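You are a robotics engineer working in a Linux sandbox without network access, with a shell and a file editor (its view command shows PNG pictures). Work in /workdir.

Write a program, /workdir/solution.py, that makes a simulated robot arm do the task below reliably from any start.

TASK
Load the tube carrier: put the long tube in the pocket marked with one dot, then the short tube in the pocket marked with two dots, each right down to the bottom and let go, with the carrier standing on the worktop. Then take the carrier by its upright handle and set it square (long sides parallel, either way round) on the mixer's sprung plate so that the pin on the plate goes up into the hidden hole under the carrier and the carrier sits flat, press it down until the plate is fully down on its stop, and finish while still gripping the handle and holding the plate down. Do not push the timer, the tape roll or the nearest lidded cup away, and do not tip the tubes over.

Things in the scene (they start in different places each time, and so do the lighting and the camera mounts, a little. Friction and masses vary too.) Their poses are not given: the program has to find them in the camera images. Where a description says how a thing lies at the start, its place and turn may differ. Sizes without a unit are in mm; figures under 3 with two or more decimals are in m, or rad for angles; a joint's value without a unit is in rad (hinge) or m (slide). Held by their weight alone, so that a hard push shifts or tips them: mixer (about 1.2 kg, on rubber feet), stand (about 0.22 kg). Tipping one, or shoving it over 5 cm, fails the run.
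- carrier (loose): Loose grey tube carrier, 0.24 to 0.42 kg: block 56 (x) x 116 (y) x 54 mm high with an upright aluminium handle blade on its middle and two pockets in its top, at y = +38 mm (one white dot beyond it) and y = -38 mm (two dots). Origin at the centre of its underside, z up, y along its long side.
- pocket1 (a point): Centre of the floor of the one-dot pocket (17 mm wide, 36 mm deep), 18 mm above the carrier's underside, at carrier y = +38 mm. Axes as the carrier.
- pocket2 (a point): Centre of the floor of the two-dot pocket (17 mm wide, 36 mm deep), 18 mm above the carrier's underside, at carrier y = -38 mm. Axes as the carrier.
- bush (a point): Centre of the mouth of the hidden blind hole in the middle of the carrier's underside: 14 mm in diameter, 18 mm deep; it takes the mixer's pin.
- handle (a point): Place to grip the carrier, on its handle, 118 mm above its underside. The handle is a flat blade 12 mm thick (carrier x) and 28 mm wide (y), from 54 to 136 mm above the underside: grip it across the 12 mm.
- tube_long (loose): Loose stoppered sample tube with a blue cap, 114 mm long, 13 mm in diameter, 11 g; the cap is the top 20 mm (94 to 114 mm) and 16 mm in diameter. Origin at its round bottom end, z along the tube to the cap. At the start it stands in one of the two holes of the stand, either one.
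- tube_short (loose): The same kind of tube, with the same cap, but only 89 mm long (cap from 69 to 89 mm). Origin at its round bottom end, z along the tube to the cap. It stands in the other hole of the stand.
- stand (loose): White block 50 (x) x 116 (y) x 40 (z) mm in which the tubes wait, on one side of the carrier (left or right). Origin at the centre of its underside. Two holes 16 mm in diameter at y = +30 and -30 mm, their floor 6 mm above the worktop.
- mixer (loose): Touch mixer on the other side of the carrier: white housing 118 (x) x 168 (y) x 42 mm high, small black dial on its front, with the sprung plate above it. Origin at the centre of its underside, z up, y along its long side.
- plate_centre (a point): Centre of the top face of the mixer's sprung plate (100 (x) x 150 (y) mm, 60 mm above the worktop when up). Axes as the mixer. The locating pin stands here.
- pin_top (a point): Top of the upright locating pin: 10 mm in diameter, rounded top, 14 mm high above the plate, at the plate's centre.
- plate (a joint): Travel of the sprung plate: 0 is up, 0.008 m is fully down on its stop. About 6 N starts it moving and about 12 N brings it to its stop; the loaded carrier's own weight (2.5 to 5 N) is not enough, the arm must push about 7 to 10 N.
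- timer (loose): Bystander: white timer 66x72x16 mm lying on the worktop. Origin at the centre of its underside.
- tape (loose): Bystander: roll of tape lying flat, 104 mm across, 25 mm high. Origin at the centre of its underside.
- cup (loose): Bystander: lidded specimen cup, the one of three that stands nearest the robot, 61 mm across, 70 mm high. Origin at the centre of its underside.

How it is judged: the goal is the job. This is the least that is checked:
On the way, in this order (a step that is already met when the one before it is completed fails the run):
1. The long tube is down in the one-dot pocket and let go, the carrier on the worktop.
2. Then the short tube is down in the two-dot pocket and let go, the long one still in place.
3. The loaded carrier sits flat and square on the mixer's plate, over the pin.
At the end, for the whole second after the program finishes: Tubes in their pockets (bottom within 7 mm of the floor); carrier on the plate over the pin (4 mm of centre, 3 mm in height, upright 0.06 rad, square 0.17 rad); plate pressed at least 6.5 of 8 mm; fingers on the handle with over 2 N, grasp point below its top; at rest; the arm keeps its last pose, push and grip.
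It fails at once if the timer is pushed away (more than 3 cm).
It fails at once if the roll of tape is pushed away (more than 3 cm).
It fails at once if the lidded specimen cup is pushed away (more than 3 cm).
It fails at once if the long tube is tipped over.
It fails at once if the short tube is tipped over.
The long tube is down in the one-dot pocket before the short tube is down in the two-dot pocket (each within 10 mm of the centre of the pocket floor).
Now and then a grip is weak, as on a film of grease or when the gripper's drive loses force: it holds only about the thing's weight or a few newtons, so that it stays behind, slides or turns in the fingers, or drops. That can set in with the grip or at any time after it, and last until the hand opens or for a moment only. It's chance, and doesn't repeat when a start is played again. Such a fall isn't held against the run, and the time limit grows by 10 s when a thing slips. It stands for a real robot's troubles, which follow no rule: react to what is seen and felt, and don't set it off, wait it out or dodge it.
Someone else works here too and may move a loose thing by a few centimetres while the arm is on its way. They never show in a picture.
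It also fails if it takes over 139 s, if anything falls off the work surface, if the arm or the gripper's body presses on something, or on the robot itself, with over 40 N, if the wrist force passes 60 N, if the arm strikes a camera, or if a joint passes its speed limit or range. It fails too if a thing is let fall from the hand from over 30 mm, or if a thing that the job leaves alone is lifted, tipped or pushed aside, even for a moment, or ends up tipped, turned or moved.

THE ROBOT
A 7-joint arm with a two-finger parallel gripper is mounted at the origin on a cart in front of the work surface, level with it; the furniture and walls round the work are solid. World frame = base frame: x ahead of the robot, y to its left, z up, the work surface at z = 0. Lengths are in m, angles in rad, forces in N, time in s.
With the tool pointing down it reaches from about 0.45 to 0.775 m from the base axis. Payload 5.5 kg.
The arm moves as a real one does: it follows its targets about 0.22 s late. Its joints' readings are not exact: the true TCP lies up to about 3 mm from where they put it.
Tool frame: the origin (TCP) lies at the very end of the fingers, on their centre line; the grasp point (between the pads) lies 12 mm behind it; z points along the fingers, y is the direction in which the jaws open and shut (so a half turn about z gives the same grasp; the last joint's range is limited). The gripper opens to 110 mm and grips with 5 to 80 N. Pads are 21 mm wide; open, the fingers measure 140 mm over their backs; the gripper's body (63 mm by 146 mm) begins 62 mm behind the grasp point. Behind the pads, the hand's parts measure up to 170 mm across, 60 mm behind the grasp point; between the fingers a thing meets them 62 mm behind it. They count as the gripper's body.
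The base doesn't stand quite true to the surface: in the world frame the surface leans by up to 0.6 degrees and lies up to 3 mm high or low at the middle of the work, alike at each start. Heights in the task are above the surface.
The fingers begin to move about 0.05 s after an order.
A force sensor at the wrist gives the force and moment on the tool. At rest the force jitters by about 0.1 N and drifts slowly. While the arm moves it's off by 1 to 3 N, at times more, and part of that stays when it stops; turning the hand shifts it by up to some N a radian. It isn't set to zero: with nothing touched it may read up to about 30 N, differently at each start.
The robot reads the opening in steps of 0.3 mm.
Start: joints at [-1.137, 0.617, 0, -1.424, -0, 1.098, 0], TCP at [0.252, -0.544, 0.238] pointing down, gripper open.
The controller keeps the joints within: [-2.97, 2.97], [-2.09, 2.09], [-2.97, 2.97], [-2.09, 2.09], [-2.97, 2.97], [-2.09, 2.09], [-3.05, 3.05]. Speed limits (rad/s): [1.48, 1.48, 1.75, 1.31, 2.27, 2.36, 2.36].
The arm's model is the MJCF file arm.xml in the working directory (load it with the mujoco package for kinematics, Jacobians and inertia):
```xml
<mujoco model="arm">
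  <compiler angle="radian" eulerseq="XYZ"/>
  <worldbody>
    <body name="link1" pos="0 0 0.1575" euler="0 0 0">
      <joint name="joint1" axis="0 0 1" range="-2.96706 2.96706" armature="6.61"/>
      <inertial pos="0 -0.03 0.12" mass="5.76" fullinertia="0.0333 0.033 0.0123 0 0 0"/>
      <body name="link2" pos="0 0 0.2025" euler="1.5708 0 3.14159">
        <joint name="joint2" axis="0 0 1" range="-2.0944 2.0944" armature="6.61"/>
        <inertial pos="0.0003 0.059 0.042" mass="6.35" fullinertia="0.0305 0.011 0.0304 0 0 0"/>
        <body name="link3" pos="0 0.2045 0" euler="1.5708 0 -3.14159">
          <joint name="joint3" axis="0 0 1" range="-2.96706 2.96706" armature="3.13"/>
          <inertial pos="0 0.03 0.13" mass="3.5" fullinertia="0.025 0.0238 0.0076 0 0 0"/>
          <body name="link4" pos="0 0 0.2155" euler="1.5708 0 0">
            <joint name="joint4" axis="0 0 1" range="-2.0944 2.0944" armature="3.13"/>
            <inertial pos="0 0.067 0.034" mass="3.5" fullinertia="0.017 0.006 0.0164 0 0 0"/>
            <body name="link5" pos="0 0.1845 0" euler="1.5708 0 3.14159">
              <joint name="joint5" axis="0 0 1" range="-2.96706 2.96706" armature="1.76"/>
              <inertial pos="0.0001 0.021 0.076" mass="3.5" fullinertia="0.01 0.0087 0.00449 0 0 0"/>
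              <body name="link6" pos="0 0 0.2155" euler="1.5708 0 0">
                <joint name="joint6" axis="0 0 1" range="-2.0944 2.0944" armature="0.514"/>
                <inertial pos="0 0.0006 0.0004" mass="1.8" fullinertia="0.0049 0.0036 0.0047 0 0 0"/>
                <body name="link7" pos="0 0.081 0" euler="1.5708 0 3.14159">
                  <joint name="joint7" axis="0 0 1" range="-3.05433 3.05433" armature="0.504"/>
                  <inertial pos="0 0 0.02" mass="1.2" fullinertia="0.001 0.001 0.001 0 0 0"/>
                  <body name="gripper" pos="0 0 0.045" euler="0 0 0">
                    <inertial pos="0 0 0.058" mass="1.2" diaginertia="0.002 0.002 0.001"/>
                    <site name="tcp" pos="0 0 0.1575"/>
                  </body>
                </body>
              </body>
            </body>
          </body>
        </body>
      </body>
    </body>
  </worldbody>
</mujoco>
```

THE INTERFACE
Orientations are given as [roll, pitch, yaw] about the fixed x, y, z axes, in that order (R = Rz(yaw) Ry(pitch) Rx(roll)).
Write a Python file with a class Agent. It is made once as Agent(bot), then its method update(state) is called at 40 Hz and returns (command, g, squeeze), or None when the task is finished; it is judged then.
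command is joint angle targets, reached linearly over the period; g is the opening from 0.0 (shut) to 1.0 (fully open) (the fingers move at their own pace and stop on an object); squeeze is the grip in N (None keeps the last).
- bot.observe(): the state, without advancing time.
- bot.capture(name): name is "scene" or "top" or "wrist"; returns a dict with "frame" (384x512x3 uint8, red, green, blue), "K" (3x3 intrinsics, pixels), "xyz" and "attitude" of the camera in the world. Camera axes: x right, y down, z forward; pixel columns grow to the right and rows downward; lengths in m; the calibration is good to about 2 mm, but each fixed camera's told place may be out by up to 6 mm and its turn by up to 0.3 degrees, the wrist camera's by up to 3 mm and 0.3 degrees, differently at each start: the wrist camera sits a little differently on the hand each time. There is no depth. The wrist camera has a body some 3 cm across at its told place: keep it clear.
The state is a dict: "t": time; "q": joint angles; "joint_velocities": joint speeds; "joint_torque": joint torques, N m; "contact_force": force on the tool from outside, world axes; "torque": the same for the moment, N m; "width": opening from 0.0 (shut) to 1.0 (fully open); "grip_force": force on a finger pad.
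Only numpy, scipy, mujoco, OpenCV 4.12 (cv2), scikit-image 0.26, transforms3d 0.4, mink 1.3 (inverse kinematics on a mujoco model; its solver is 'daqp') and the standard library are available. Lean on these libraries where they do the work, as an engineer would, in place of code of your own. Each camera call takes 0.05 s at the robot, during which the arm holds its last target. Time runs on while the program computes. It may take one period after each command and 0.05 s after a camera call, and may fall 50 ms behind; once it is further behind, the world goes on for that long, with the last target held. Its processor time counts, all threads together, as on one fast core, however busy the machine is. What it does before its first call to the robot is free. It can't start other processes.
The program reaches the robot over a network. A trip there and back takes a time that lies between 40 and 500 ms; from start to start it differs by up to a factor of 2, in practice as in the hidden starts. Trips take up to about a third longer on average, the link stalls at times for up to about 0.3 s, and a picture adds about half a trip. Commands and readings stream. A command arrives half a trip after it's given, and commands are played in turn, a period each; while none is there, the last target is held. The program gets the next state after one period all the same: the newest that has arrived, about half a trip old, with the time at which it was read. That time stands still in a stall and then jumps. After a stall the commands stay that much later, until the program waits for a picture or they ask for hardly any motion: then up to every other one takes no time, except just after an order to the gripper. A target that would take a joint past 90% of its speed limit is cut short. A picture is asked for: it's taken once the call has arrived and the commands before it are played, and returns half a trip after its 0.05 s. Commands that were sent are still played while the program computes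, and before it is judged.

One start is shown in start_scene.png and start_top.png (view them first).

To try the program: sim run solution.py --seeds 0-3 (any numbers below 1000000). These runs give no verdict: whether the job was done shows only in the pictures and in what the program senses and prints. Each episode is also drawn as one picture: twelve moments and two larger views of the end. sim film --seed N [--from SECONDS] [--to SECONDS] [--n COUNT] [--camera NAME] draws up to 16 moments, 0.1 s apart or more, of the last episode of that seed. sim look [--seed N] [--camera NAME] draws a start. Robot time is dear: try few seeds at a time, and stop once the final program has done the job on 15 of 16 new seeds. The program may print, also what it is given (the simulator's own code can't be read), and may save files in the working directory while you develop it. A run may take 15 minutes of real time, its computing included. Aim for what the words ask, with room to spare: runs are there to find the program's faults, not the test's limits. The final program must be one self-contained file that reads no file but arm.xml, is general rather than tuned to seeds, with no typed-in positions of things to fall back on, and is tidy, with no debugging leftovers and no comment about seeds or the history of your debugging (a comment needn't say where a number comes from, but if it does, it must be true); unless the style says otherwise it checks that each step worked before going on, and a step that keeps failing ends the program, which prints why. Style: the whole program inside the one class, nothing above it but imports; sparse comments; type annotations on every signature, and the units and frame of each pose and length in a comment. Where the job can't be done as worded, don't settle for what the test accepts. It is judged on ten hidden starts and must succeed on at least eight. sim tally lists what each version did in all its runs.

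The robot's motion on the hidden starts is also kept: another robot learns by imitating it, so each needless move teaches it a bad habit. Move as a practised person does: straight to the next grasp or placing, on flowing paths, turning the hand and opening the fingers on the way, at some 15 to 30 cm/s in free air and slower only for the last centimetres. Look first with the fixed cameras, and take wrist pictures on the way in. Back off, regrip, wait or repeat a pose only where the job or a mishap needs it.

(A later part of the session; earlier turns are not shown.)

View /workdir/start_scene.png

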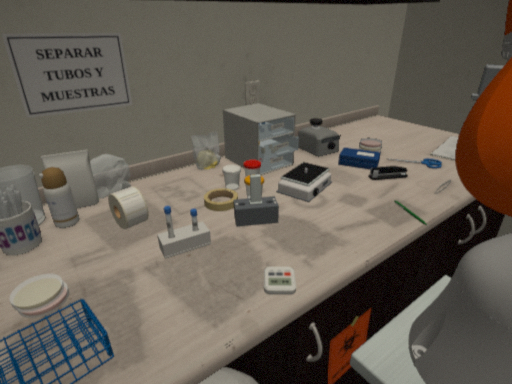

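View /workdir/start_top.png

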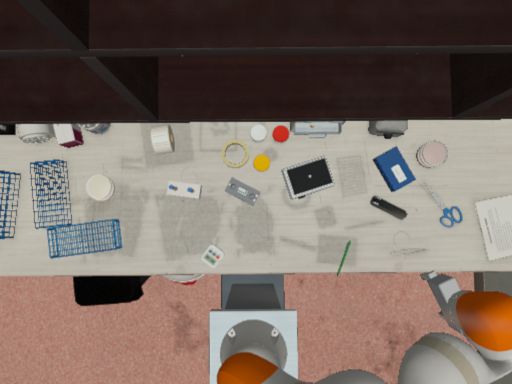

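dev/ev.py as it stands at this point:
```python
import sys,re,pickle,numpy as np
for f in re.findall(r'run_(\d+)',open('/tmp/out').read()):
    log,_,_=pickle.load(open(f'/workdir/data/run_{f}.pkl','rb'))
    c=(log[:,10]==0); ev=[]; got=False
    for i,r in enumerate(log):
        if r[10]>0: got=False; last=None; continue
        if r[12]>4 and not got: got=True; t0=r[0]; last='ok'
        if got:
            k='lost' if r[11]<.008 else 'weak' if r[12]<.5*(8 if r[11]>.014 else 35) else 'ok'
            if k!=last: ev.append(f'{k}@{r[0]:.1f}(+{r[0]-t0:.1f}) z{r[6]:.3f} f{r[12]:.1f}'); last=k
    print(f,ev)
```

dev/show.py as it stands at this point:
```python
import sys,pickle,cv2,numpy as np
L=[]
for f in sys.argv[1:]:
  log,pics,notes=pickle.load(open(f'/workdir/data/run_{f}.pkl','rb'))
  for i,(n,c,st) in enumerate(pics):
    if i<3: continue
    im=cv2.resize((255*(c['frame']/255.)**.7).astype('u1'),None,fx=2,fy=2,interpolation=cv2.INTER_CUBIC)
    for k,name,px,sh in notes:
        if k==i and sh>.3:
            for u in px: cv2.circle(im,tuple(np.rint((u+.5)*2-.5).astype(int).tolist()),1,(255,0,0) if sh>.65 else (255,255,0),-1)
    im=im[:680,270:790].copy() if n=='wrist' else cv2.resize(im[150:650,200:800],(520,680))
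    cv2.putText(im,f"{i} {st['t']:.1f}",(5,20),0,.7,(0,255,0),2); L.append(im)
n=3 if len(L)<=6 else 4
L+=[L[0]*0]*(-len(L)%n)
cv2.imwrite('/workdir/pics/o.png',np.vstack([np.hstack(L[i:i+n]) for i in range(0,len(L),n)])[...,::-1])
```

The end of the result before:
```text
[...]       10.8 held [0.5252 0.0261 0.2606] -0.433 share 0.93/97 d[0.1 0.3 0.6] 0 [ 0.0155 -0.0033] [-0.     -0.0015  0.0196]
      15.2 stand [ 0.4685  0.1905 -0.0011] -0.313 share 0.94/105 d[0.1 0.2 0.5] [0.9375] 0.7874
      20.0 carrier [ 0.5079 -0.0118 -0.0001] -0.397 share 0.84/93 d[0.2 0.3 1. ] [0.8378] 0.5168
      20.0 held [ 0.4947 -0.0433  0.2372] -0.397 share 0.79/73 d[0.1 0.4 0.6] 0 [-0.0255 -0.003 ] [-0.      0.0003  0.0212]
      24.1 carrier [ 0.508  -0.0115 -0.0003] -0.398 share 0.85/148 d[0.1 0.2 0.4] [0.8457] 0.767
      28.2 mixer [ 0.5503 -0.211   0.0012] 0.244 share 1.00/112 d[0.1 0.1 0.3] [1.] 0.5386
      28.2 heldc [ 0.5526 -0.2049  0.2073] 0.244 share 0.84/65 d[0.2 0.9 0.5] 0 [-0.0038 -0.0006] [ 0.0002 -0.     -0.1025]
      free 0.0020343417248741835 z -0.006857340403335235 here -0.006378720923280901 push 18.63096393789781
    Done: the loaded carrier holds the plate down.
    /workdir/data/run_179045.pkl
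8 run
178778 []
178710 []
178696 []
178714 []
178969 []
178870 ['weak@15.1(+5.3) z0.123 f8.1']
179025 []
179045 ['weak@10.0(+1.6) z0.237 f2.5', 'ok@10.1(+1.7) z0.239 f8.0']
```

```bash
cd /workdir; cat > dev/show2.py <<'E'
import sys,pickle,cv2,numpy as np
L=[]
for a in sys.argv[1:]:
    f,i=a.split(':'); log,pics,notes=pickle.load(open(f'/workdir/data/run_{f}.pkl','rb')); i=int(i)%len(pics); n,c,st=pics[i]
    im=cv2.resize((255*(c['frame']/255.)**.7).astype('u1'),None,fx=3,fy=3,interpolation=cv2.INTER_CUBIC)
    for k,name,px,sh in notes:
        if k==i and sh>.3:
            for u in px: cv2.circle(im,tuple(np.rint((u+.5)*3-.5).astype(int).tolist()),1,(255,0,0) if sh>.65 else (255,255,0),-1)
    im=im[90:1020,470:1110].copy(); cv2.putText(im,f"{a} {st['t']:.1f}",(5,20),0,.7,(0,255,0),2); L.append(im)
L+=[L[0]*0]*(-len(L)%3)
cv2.imwrite('/workdir/pics/o.png',np.vstack([np.hstack(L[i:i+3]) for i in range(0,len(L),3)])[...,::-1])
E
cat > dev/lg.py <<'E'
import pickle,numpy as np,sys
np.set_printoptions(precision=4,suppress=True,linewidth=200)
log,_,_=pickle.load(open(f'/workdir/data/run_{sys.argv[1]}.pkl','rb')); z=log[0,7:10].copy(); log[:,7:10]-=z; log[:,7:10]=log[:,7:10].round(1)
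for r in log[::int(sys.argv[4])]:
    if float(sys.argv[2])<r[0]<float(sys.argv[3]): print(r[:13])
E
python dev/show2.py 178778:9 178969:-1 179025:-1 178714:-1 178870:4 178870:5; python dev/lg.py 178870 13.5 21 5;echo; python dev/lg.py 178969 30.5 34 8;echo; python dev/lg.py 179025 32.5 36 8
```

View /workdir/pics/o.png

```text
[13.5917  0.4687  0.0312  0.2038  0.4732  0.0262  0.241   0.3     0.5    -0.4     0.      0.0158  8.    ]
[13.6917  0.4687  0.0312  0.1803  0.4732  0.0262  0.241   0.2     0.5    -0.5     0.      0.0158  8.    ]
[13.8417  0.4687  0.0312  0.163   0.473   0.0264  0.2409  0.5     0.5    -0.1     0.      0.0158  8.    ]
[13.9667  0.4687  0.0312  0.1522  0.4721  0.0275  0.2387  0.3     0.2     1.2     0.      0.0158  8.    ]
[14.0917  0.4687  0.0312  0.1428  0.4706  0.0294  0.2293 -0.5     1.3     0.8     0.      0.0158  8.    ]
[14.2167  0.4687  0.0312  0.1334  0.4697  0.0306  0.2114  0.9     0.8     0.8     0.      0.0158  8.    ]
[14.3417  0.4687  0.0312  0.1243  0.4693  0.031   0.1901  0.3     0.2     0.1     0.      0.0158  8.    ]
[14.4667  0.4687  0.0312  0.1174  0.469   0.0312  0.1717  0.6     0.9    -0.9     0.      0.0158  8.    ]
[14.5917  0.4687  0.0312  0.1141  0.4689  0.0312  0.1582  0.5     1.     -0.2     0.      0.0158  8.    ]
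[14.7167  0.4687  0.0312  0.1124  0.4688  0.0312  0.1477  0.4     0.3    -0.8     0.      0.0158  8.    ]
[14.8333  0.4689  0.0312  0.1468  0.4692  0.0312  0.1395 -0.2     1.     14.      0.      0.0158  7.9906]
[14.9667  0.4689  0.0312  0.1539  0.4692  0.0313  0.1299  0.2     0.7    14.3     0.      0.0155  7.988 ]
[15.0833  0.4688  0.0313  0.1734  0.469   0.0312  0.1226  1.8     0.3     5.7     0.      0.013   8.1441]
[15.2167  0.4688  0.0314  0.202   0.469   0.0312  0.1176 -0.9     0.5    13.2     0.      0.0124  8.0033]
[15.3333  0.4687  0.0314  0.2267  0.4689  0.0312  0.1152 -1.      0.3     7.2     0.      0.0124  8.007 ]
[15.45    0.4686  0.0315  0.2386  0.4689  0.0312  0.1285 -0.2     0.8     1.5     0.      0.0124  7.999 ]
[15.5917  0.4686  0.0315  0.2409  0.4691  0.0312  0.1437 -0.3     0.7    -0.5     0.      0.0124  7.999 ]
[15.7083  0.4686  0.0315  0.2409  0.469   0.0312  0.1558  0.8    -0.3    -1.      0.      0.0124  7.999 ]
[16.725   0.4689  0.0318  0.2409  0.4686  0.0315  0.2409  0.1     0.6    -0.      0.      0.0124  7.999 ]
[16.85    0.4716  0.0354  0.2401  0.4686  0.0315  0.2409  0.1     0.6    -0.2     0.      0.0124  7.9991]
[16.975   0.4759  0.0413  0.232   0.4686  0.0315  0.2409  0.1     0.6    -0.2     0.      0.0124  7.999 ]
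[17.0917  0.4778  0.0439  0.2122  0.4686  0.0315  0.2409  0.      0.7    -0.1     0.      0.0124  7.999 ]
[17.225   0.4779  0.044   0.1874  0.4686  0.0315  0.2409  0.1     0.6    -0.1     0.      0.0124  7.999 ]
[17.35    0.4779  0.044   0.1634  0.4688  0.0317  0.2409  0.1     0.3    -0.1     0.      0.0124  7.999 ]
[17.4667  0.4779  0.044   0.1451  0.4702  0.0335  0.2405 -0.2    -0.5     0.4     0.      0.0124  7.999 ]
[17.5917  0.4779  0.044   0.1336  0.4735  0.0377  0.2361 -0.4     0.2     1.1     0.      0.0124  7.9991]
[17.6     0.4779  0.044   0.1242  0.4737  0.038   0.2355 -0.6     0.3     1.1     0.      0.0124  7.9991]
[17.85    0.4779  0.044   0.1148  0.4778  0.0433  0.2014  0.1     1.3     0.1     0.      0.0124  7.999 ]
[17.975   0.4779  0.044   0.1056  0.4781  0.0438  0.1788  0.6    -0.     -2.6     0.      0.0124  7.9991]
[18.1     0.4779  0.044   0.0983  0.478   0.0439  0.1641 -0.      0.5     1.      0.      0.0124  7.9991]
[18.2083  0.4779  0.044   0.0945  0.4781  0.044   0.1523  0.4    -0.2    -0.5     0.      0.0124  7.999 ]
[18.3417  0.4779  0.044   0.0926  0.478   0.044   0.1392 -0.5     0.3    -0.3     0.      0.0124  7.999 ]
[18.4667  0.4779  0.044   0.0917  0.478   0.044   0.1287 -0.2    -0.2     0.1     0.      0.0124  7.999 ]
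[18.6     0.4779  0.044   0.0915  0.478   0.044   0.1185  0.4     0.7     0.2     0.      0.0124  7.9989]
[18.725   0.478   0.044   0.1136  0.4782  0.0441  0.1095 -1.2     1.9    14.9     0.      0.0124  8.0017]
[18.85    0.478   0.044   0.1171  0.4782  0.0442  0.1019 -1.1     2.6    13.8     0.      0.0124  8.0013]
[18.9667  0.478   0.044   0.1296  0.4782  0.0442  0.0972 -1.      2.4    12.6     0.      0.0124  8.001 ]
[19.0917  0.478   0.0441  0.1523  0.4781  0.0442  0.0943 -1.4     2.3    12.      0.      0.0124  8.0028]

[30.5167  0.4274  0.3035  0.1739  0.4271  0.3041  0.1932  0.1    -0.2    -2.5     0.      0.0118 34.996 ]
[30.7167  0.4274  0.3035  0.1725  0.4273  0.3035  0.1892 -0.2    -0.1    -2.8     0.      0.0118 34.9961]
[30.925   0.4274  0.3035  0.1697  0.4273  0.3035  0.1825  0.3    -0.2    -3.1     0.      0.0118 34.9959]
[31.1167  0.4274  0.3035  0.168   0.4273  0.3034  0.1765  0.2    -0.3    -3.2     0.      0.0118 34.996 ]
[31.325   0.4274  0.3035  0.1652  0.4273  0.3033  0.1734  0.7    -3.     -1.      0.      0.0118 34.9959]
[31.5     0.4274  0.3035  0.1628  0.4274  0.3031  0.171   1.2    -4.9    -2.      0.      0.0118 34.9961]
[31.7167  0.4274  0.3035  0.16    0.4274  0.3031  0.1684  1.2    -4.6    -1.8     0.      0.0118 34.9961]
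[31.925   0.4274  0.3035  0.1578  0.4274  0.3031  0.1661  1.1    -4.7    -1.8     0.      0.0118 34.9961]
[32.125   0.4274  0.3035  0.1555  0.4274  0.3031  0.1637  0.6    -4.2     0.8     0.      0.0118 34.9961]
[32.325   0.4274  0.3035  0.1554  0.4274  0.3033  0.1612 -0.6    -2.4     3.5     0.      0.0118 34.9991]
[32.5167  0.4274  0.3035  0.1553  0.4274  0.3034  0.1589 -1.1    -1.7     5.1     0.      0.0118 35.0002]
[32.725   0.4274  0.3035  0.1553  0.4274  0.3034  0.1565 -0.8    -1.2     6.6     0.      0.0118 35.0004]
[32.925   0.4274  0.3035  0.1552  0.4274  0.3035  0.1557 -1.1    -0.8     7.      0.      0.0118 35.0007]
[33.1167  0.4274  0.3035  0.1551  0.4274  0.3035  0.1556 -1.2    -0.8     7.2     0.      0.0118 35.0008]
[33.3083  0.4274  0.3035  0.155   0.4274  0.3035  0.1555 -1.     -0.8     7.3     0.      0.0118 35.0009]
[33.5167  0.4274  0.3035  0.1549  0.4274  0.3035  0.1554 -1.     -0.9     7.3     0.      0.0118 35.0009]
[33.7167  0.4274  0.3035  0.1548  0.4274  0.3035  0.1553 -1.1    -0.7     7.4     0.      0.0118 35.0009]
[33.925   0.4274  0.3035  0.1547  0.4274  0.3035  0.1552 -1.2    -0.4     7.7     0.      0.0118 35.0007]

[32.5417  0.6106  0.2133  0.1747  0.6124  0.2146  0.1927 -0.8    -0.3    -3.4     0.      0.0118 34.999 ]
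[32.7417  0.6106  0.2133  0.1719  0.6108  0.2134  0.1877 -0.2    -0.8    -3.9     0.      0.0118 34.999 ]
[32.95    0.6106  0.2133  0.1698  0.6105  0.2133  0.1808 -0.4    -0.6    -3.8     0.      0.0118 34.999 ]
[33.1417  0.6106  0.2133  0.1681  0.6105  0.2133  0.1764 -0.3    -0.9    -3.8     0.      0.0118 34.999 ]
[33.3333  0.6106  0.2133  0.1656  0.6106  0.213   0.1741  0.7    -4.2    -1.8     0.      0.0118 34.9994]
[33.55    0.6106  0.2133  0.1631  0.6107  0.2127  0.1712  1.5    -6.     -2.4     0.      0.0118 34.9994]
[33.7417  0.6106  0.2133  0.1612  0.6107  0.2127  0.1697  1.2    -5.9    -2.      0.      0.0118 34.9997]
[33.9417  0.6106  0.2133  0.1592  0.6107  0.2127  0.1677  1.2    -6.6    -1.9     0.      0.0118 34.9996]
[34.1417  0.6106  0.2133  0.1566  0.6107  0.2127  0.1651  1.3    -6.3    -2.5     0.      0.0118 34.9997]
[34.3167  0.6106  0.2133  0.1562  0.6107  0.2129  0.163   0.4    -4.1     1.8     0.      0.0118 35.0022]
[34.5417  0.6106  0.2133  0.1561  0.6107  0.213   0.1611 -0.     -3.2     3.2     0.      0.0118 35.0033]
[34.75    0.6106  0.2133  0.156   0.6107  0.2131  0.1589 -0.3    -2.6     4.9     0.      0.0118 35.0037]
[34.95    0.6106  0.2133  0.156   0.6107  0.2132  0.157  -0.4    -2.      5.8     0.      0.0118 35.0038]
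[35.15    0.6106  0.2133  0.1559  0.6107  0.2132  0.1565 -0.7    -2.1     6.2     0.      0.0118 35.0045]
[35.35    0.6106  0.2133  0.1558  0.6107  0.2132  0.1563 -0.8    -2.1     6.1     0.      0.0118 35.0047]
[35.5417  0.6106  0.2133  0.1558  0.6107  0.2132  0.1563 -0.9    -2.      6.2     0.      0.0118 35.0047]
[35.7167  0.6106  0.2133  0.1557  0.6107  0.2132  0.1562 -0.9    -2.1     6.3     0.      0.0118 35.0048]
[35.9417  0.6106  0.2133  0.1557  0.6107  0.2132  0.1562 -1.1    -1.4     6.3     0.      0.0118 35.0038]
```

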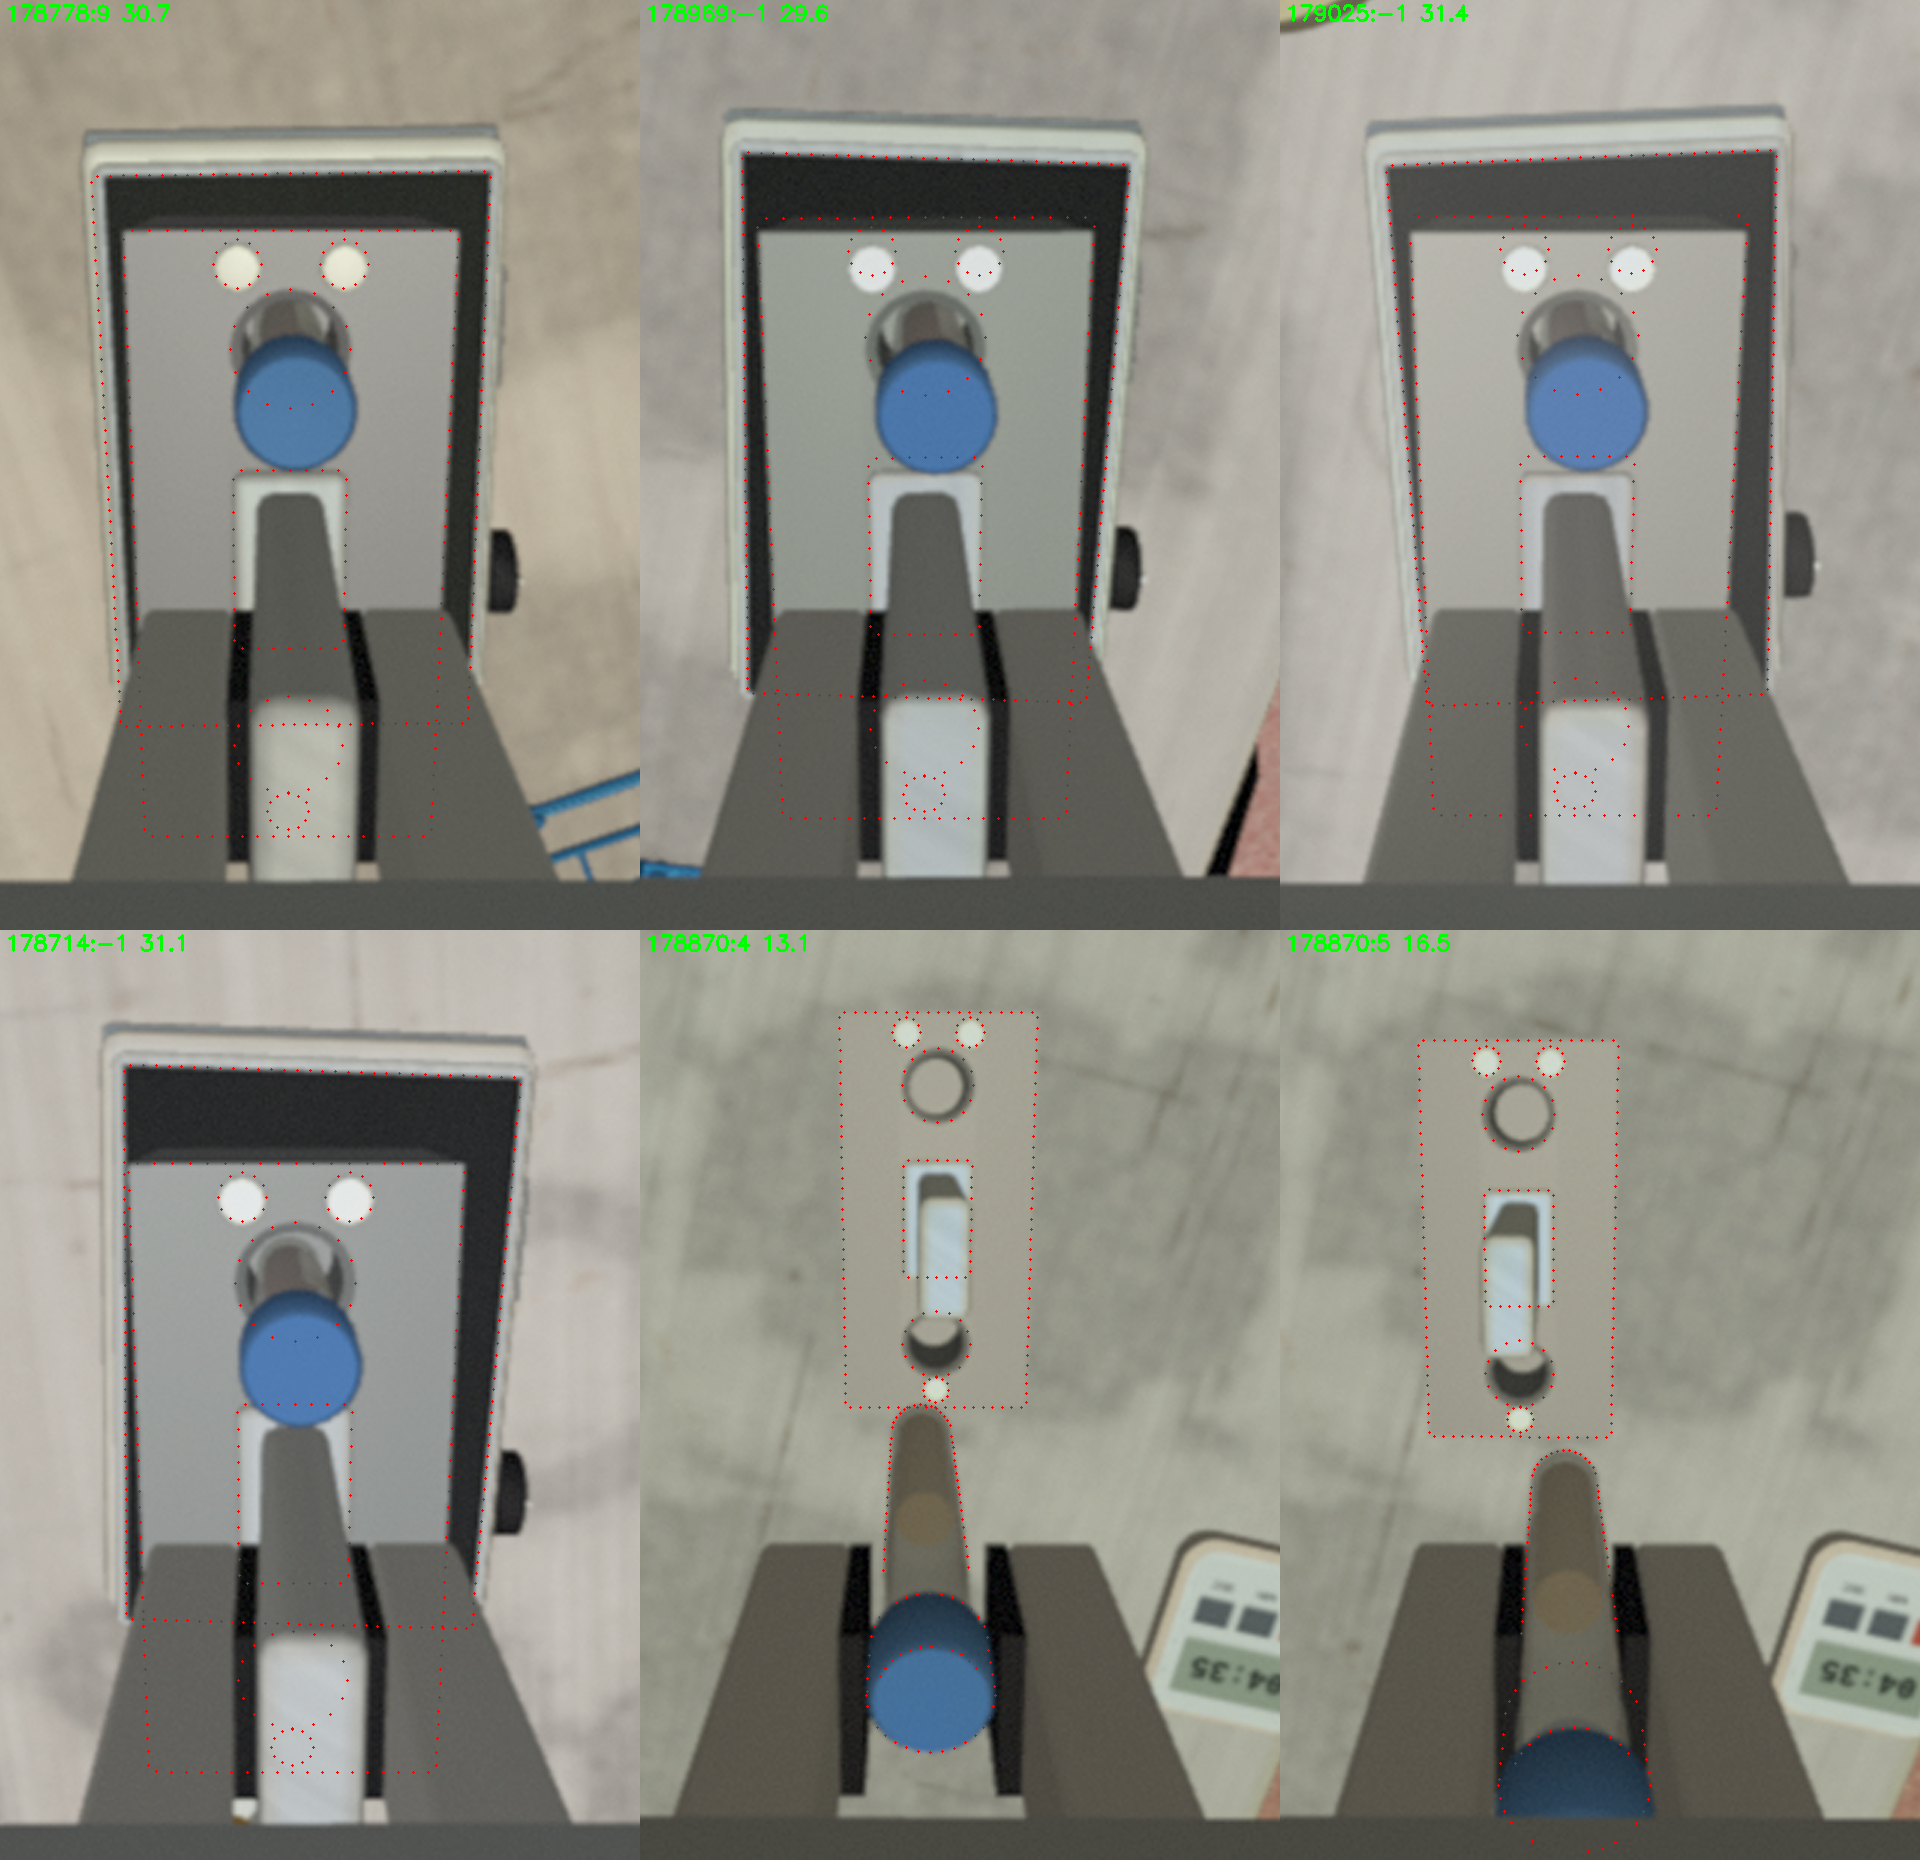

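```bash
cd /workdir; python - <<'E'
import pickle,numpy as np
np.set_printoptions(precision=3,suppress=True,linewidth=200)
for f,t,c in ((177932,5.9,(.578,.042)),(178778,6.2,(.458,.06)),(178870,14.4,(.4786,-.005)),(179025,7.1,(.581,-.116))):
    log,_,_=pickle.load(open(f'/workdir/data/run_{f}.pkl','rb'))
    i=np.searchsorted(log[:,0],t); d=np.linalg.norm(log[:,4:7]-[*c,0],axis=1)
    print(f,log[i,4:7],d[i-4:i+5:2],'min before',d[:i-8].min())
E
```

```text
177932 [ 0.581 -0.027  0.19 ] [0.213 0.207 0.202 0.199 0.192] min before 0.23060110472503004
178778 [ 0.426 -0.202  0.147] [0.313 0.308 0.302 0.297 0.293] min before 0.323096679785852
178870 [0.469 0.031 0.178] [0.198 0.19  0.182 0.176 0.17 ] min before 0.21855474392611066
179025 [ 0.449 -0.148  0.151] [0.208 0.205 0.203 0.199 0.197] min before 0.21143031273797816
```

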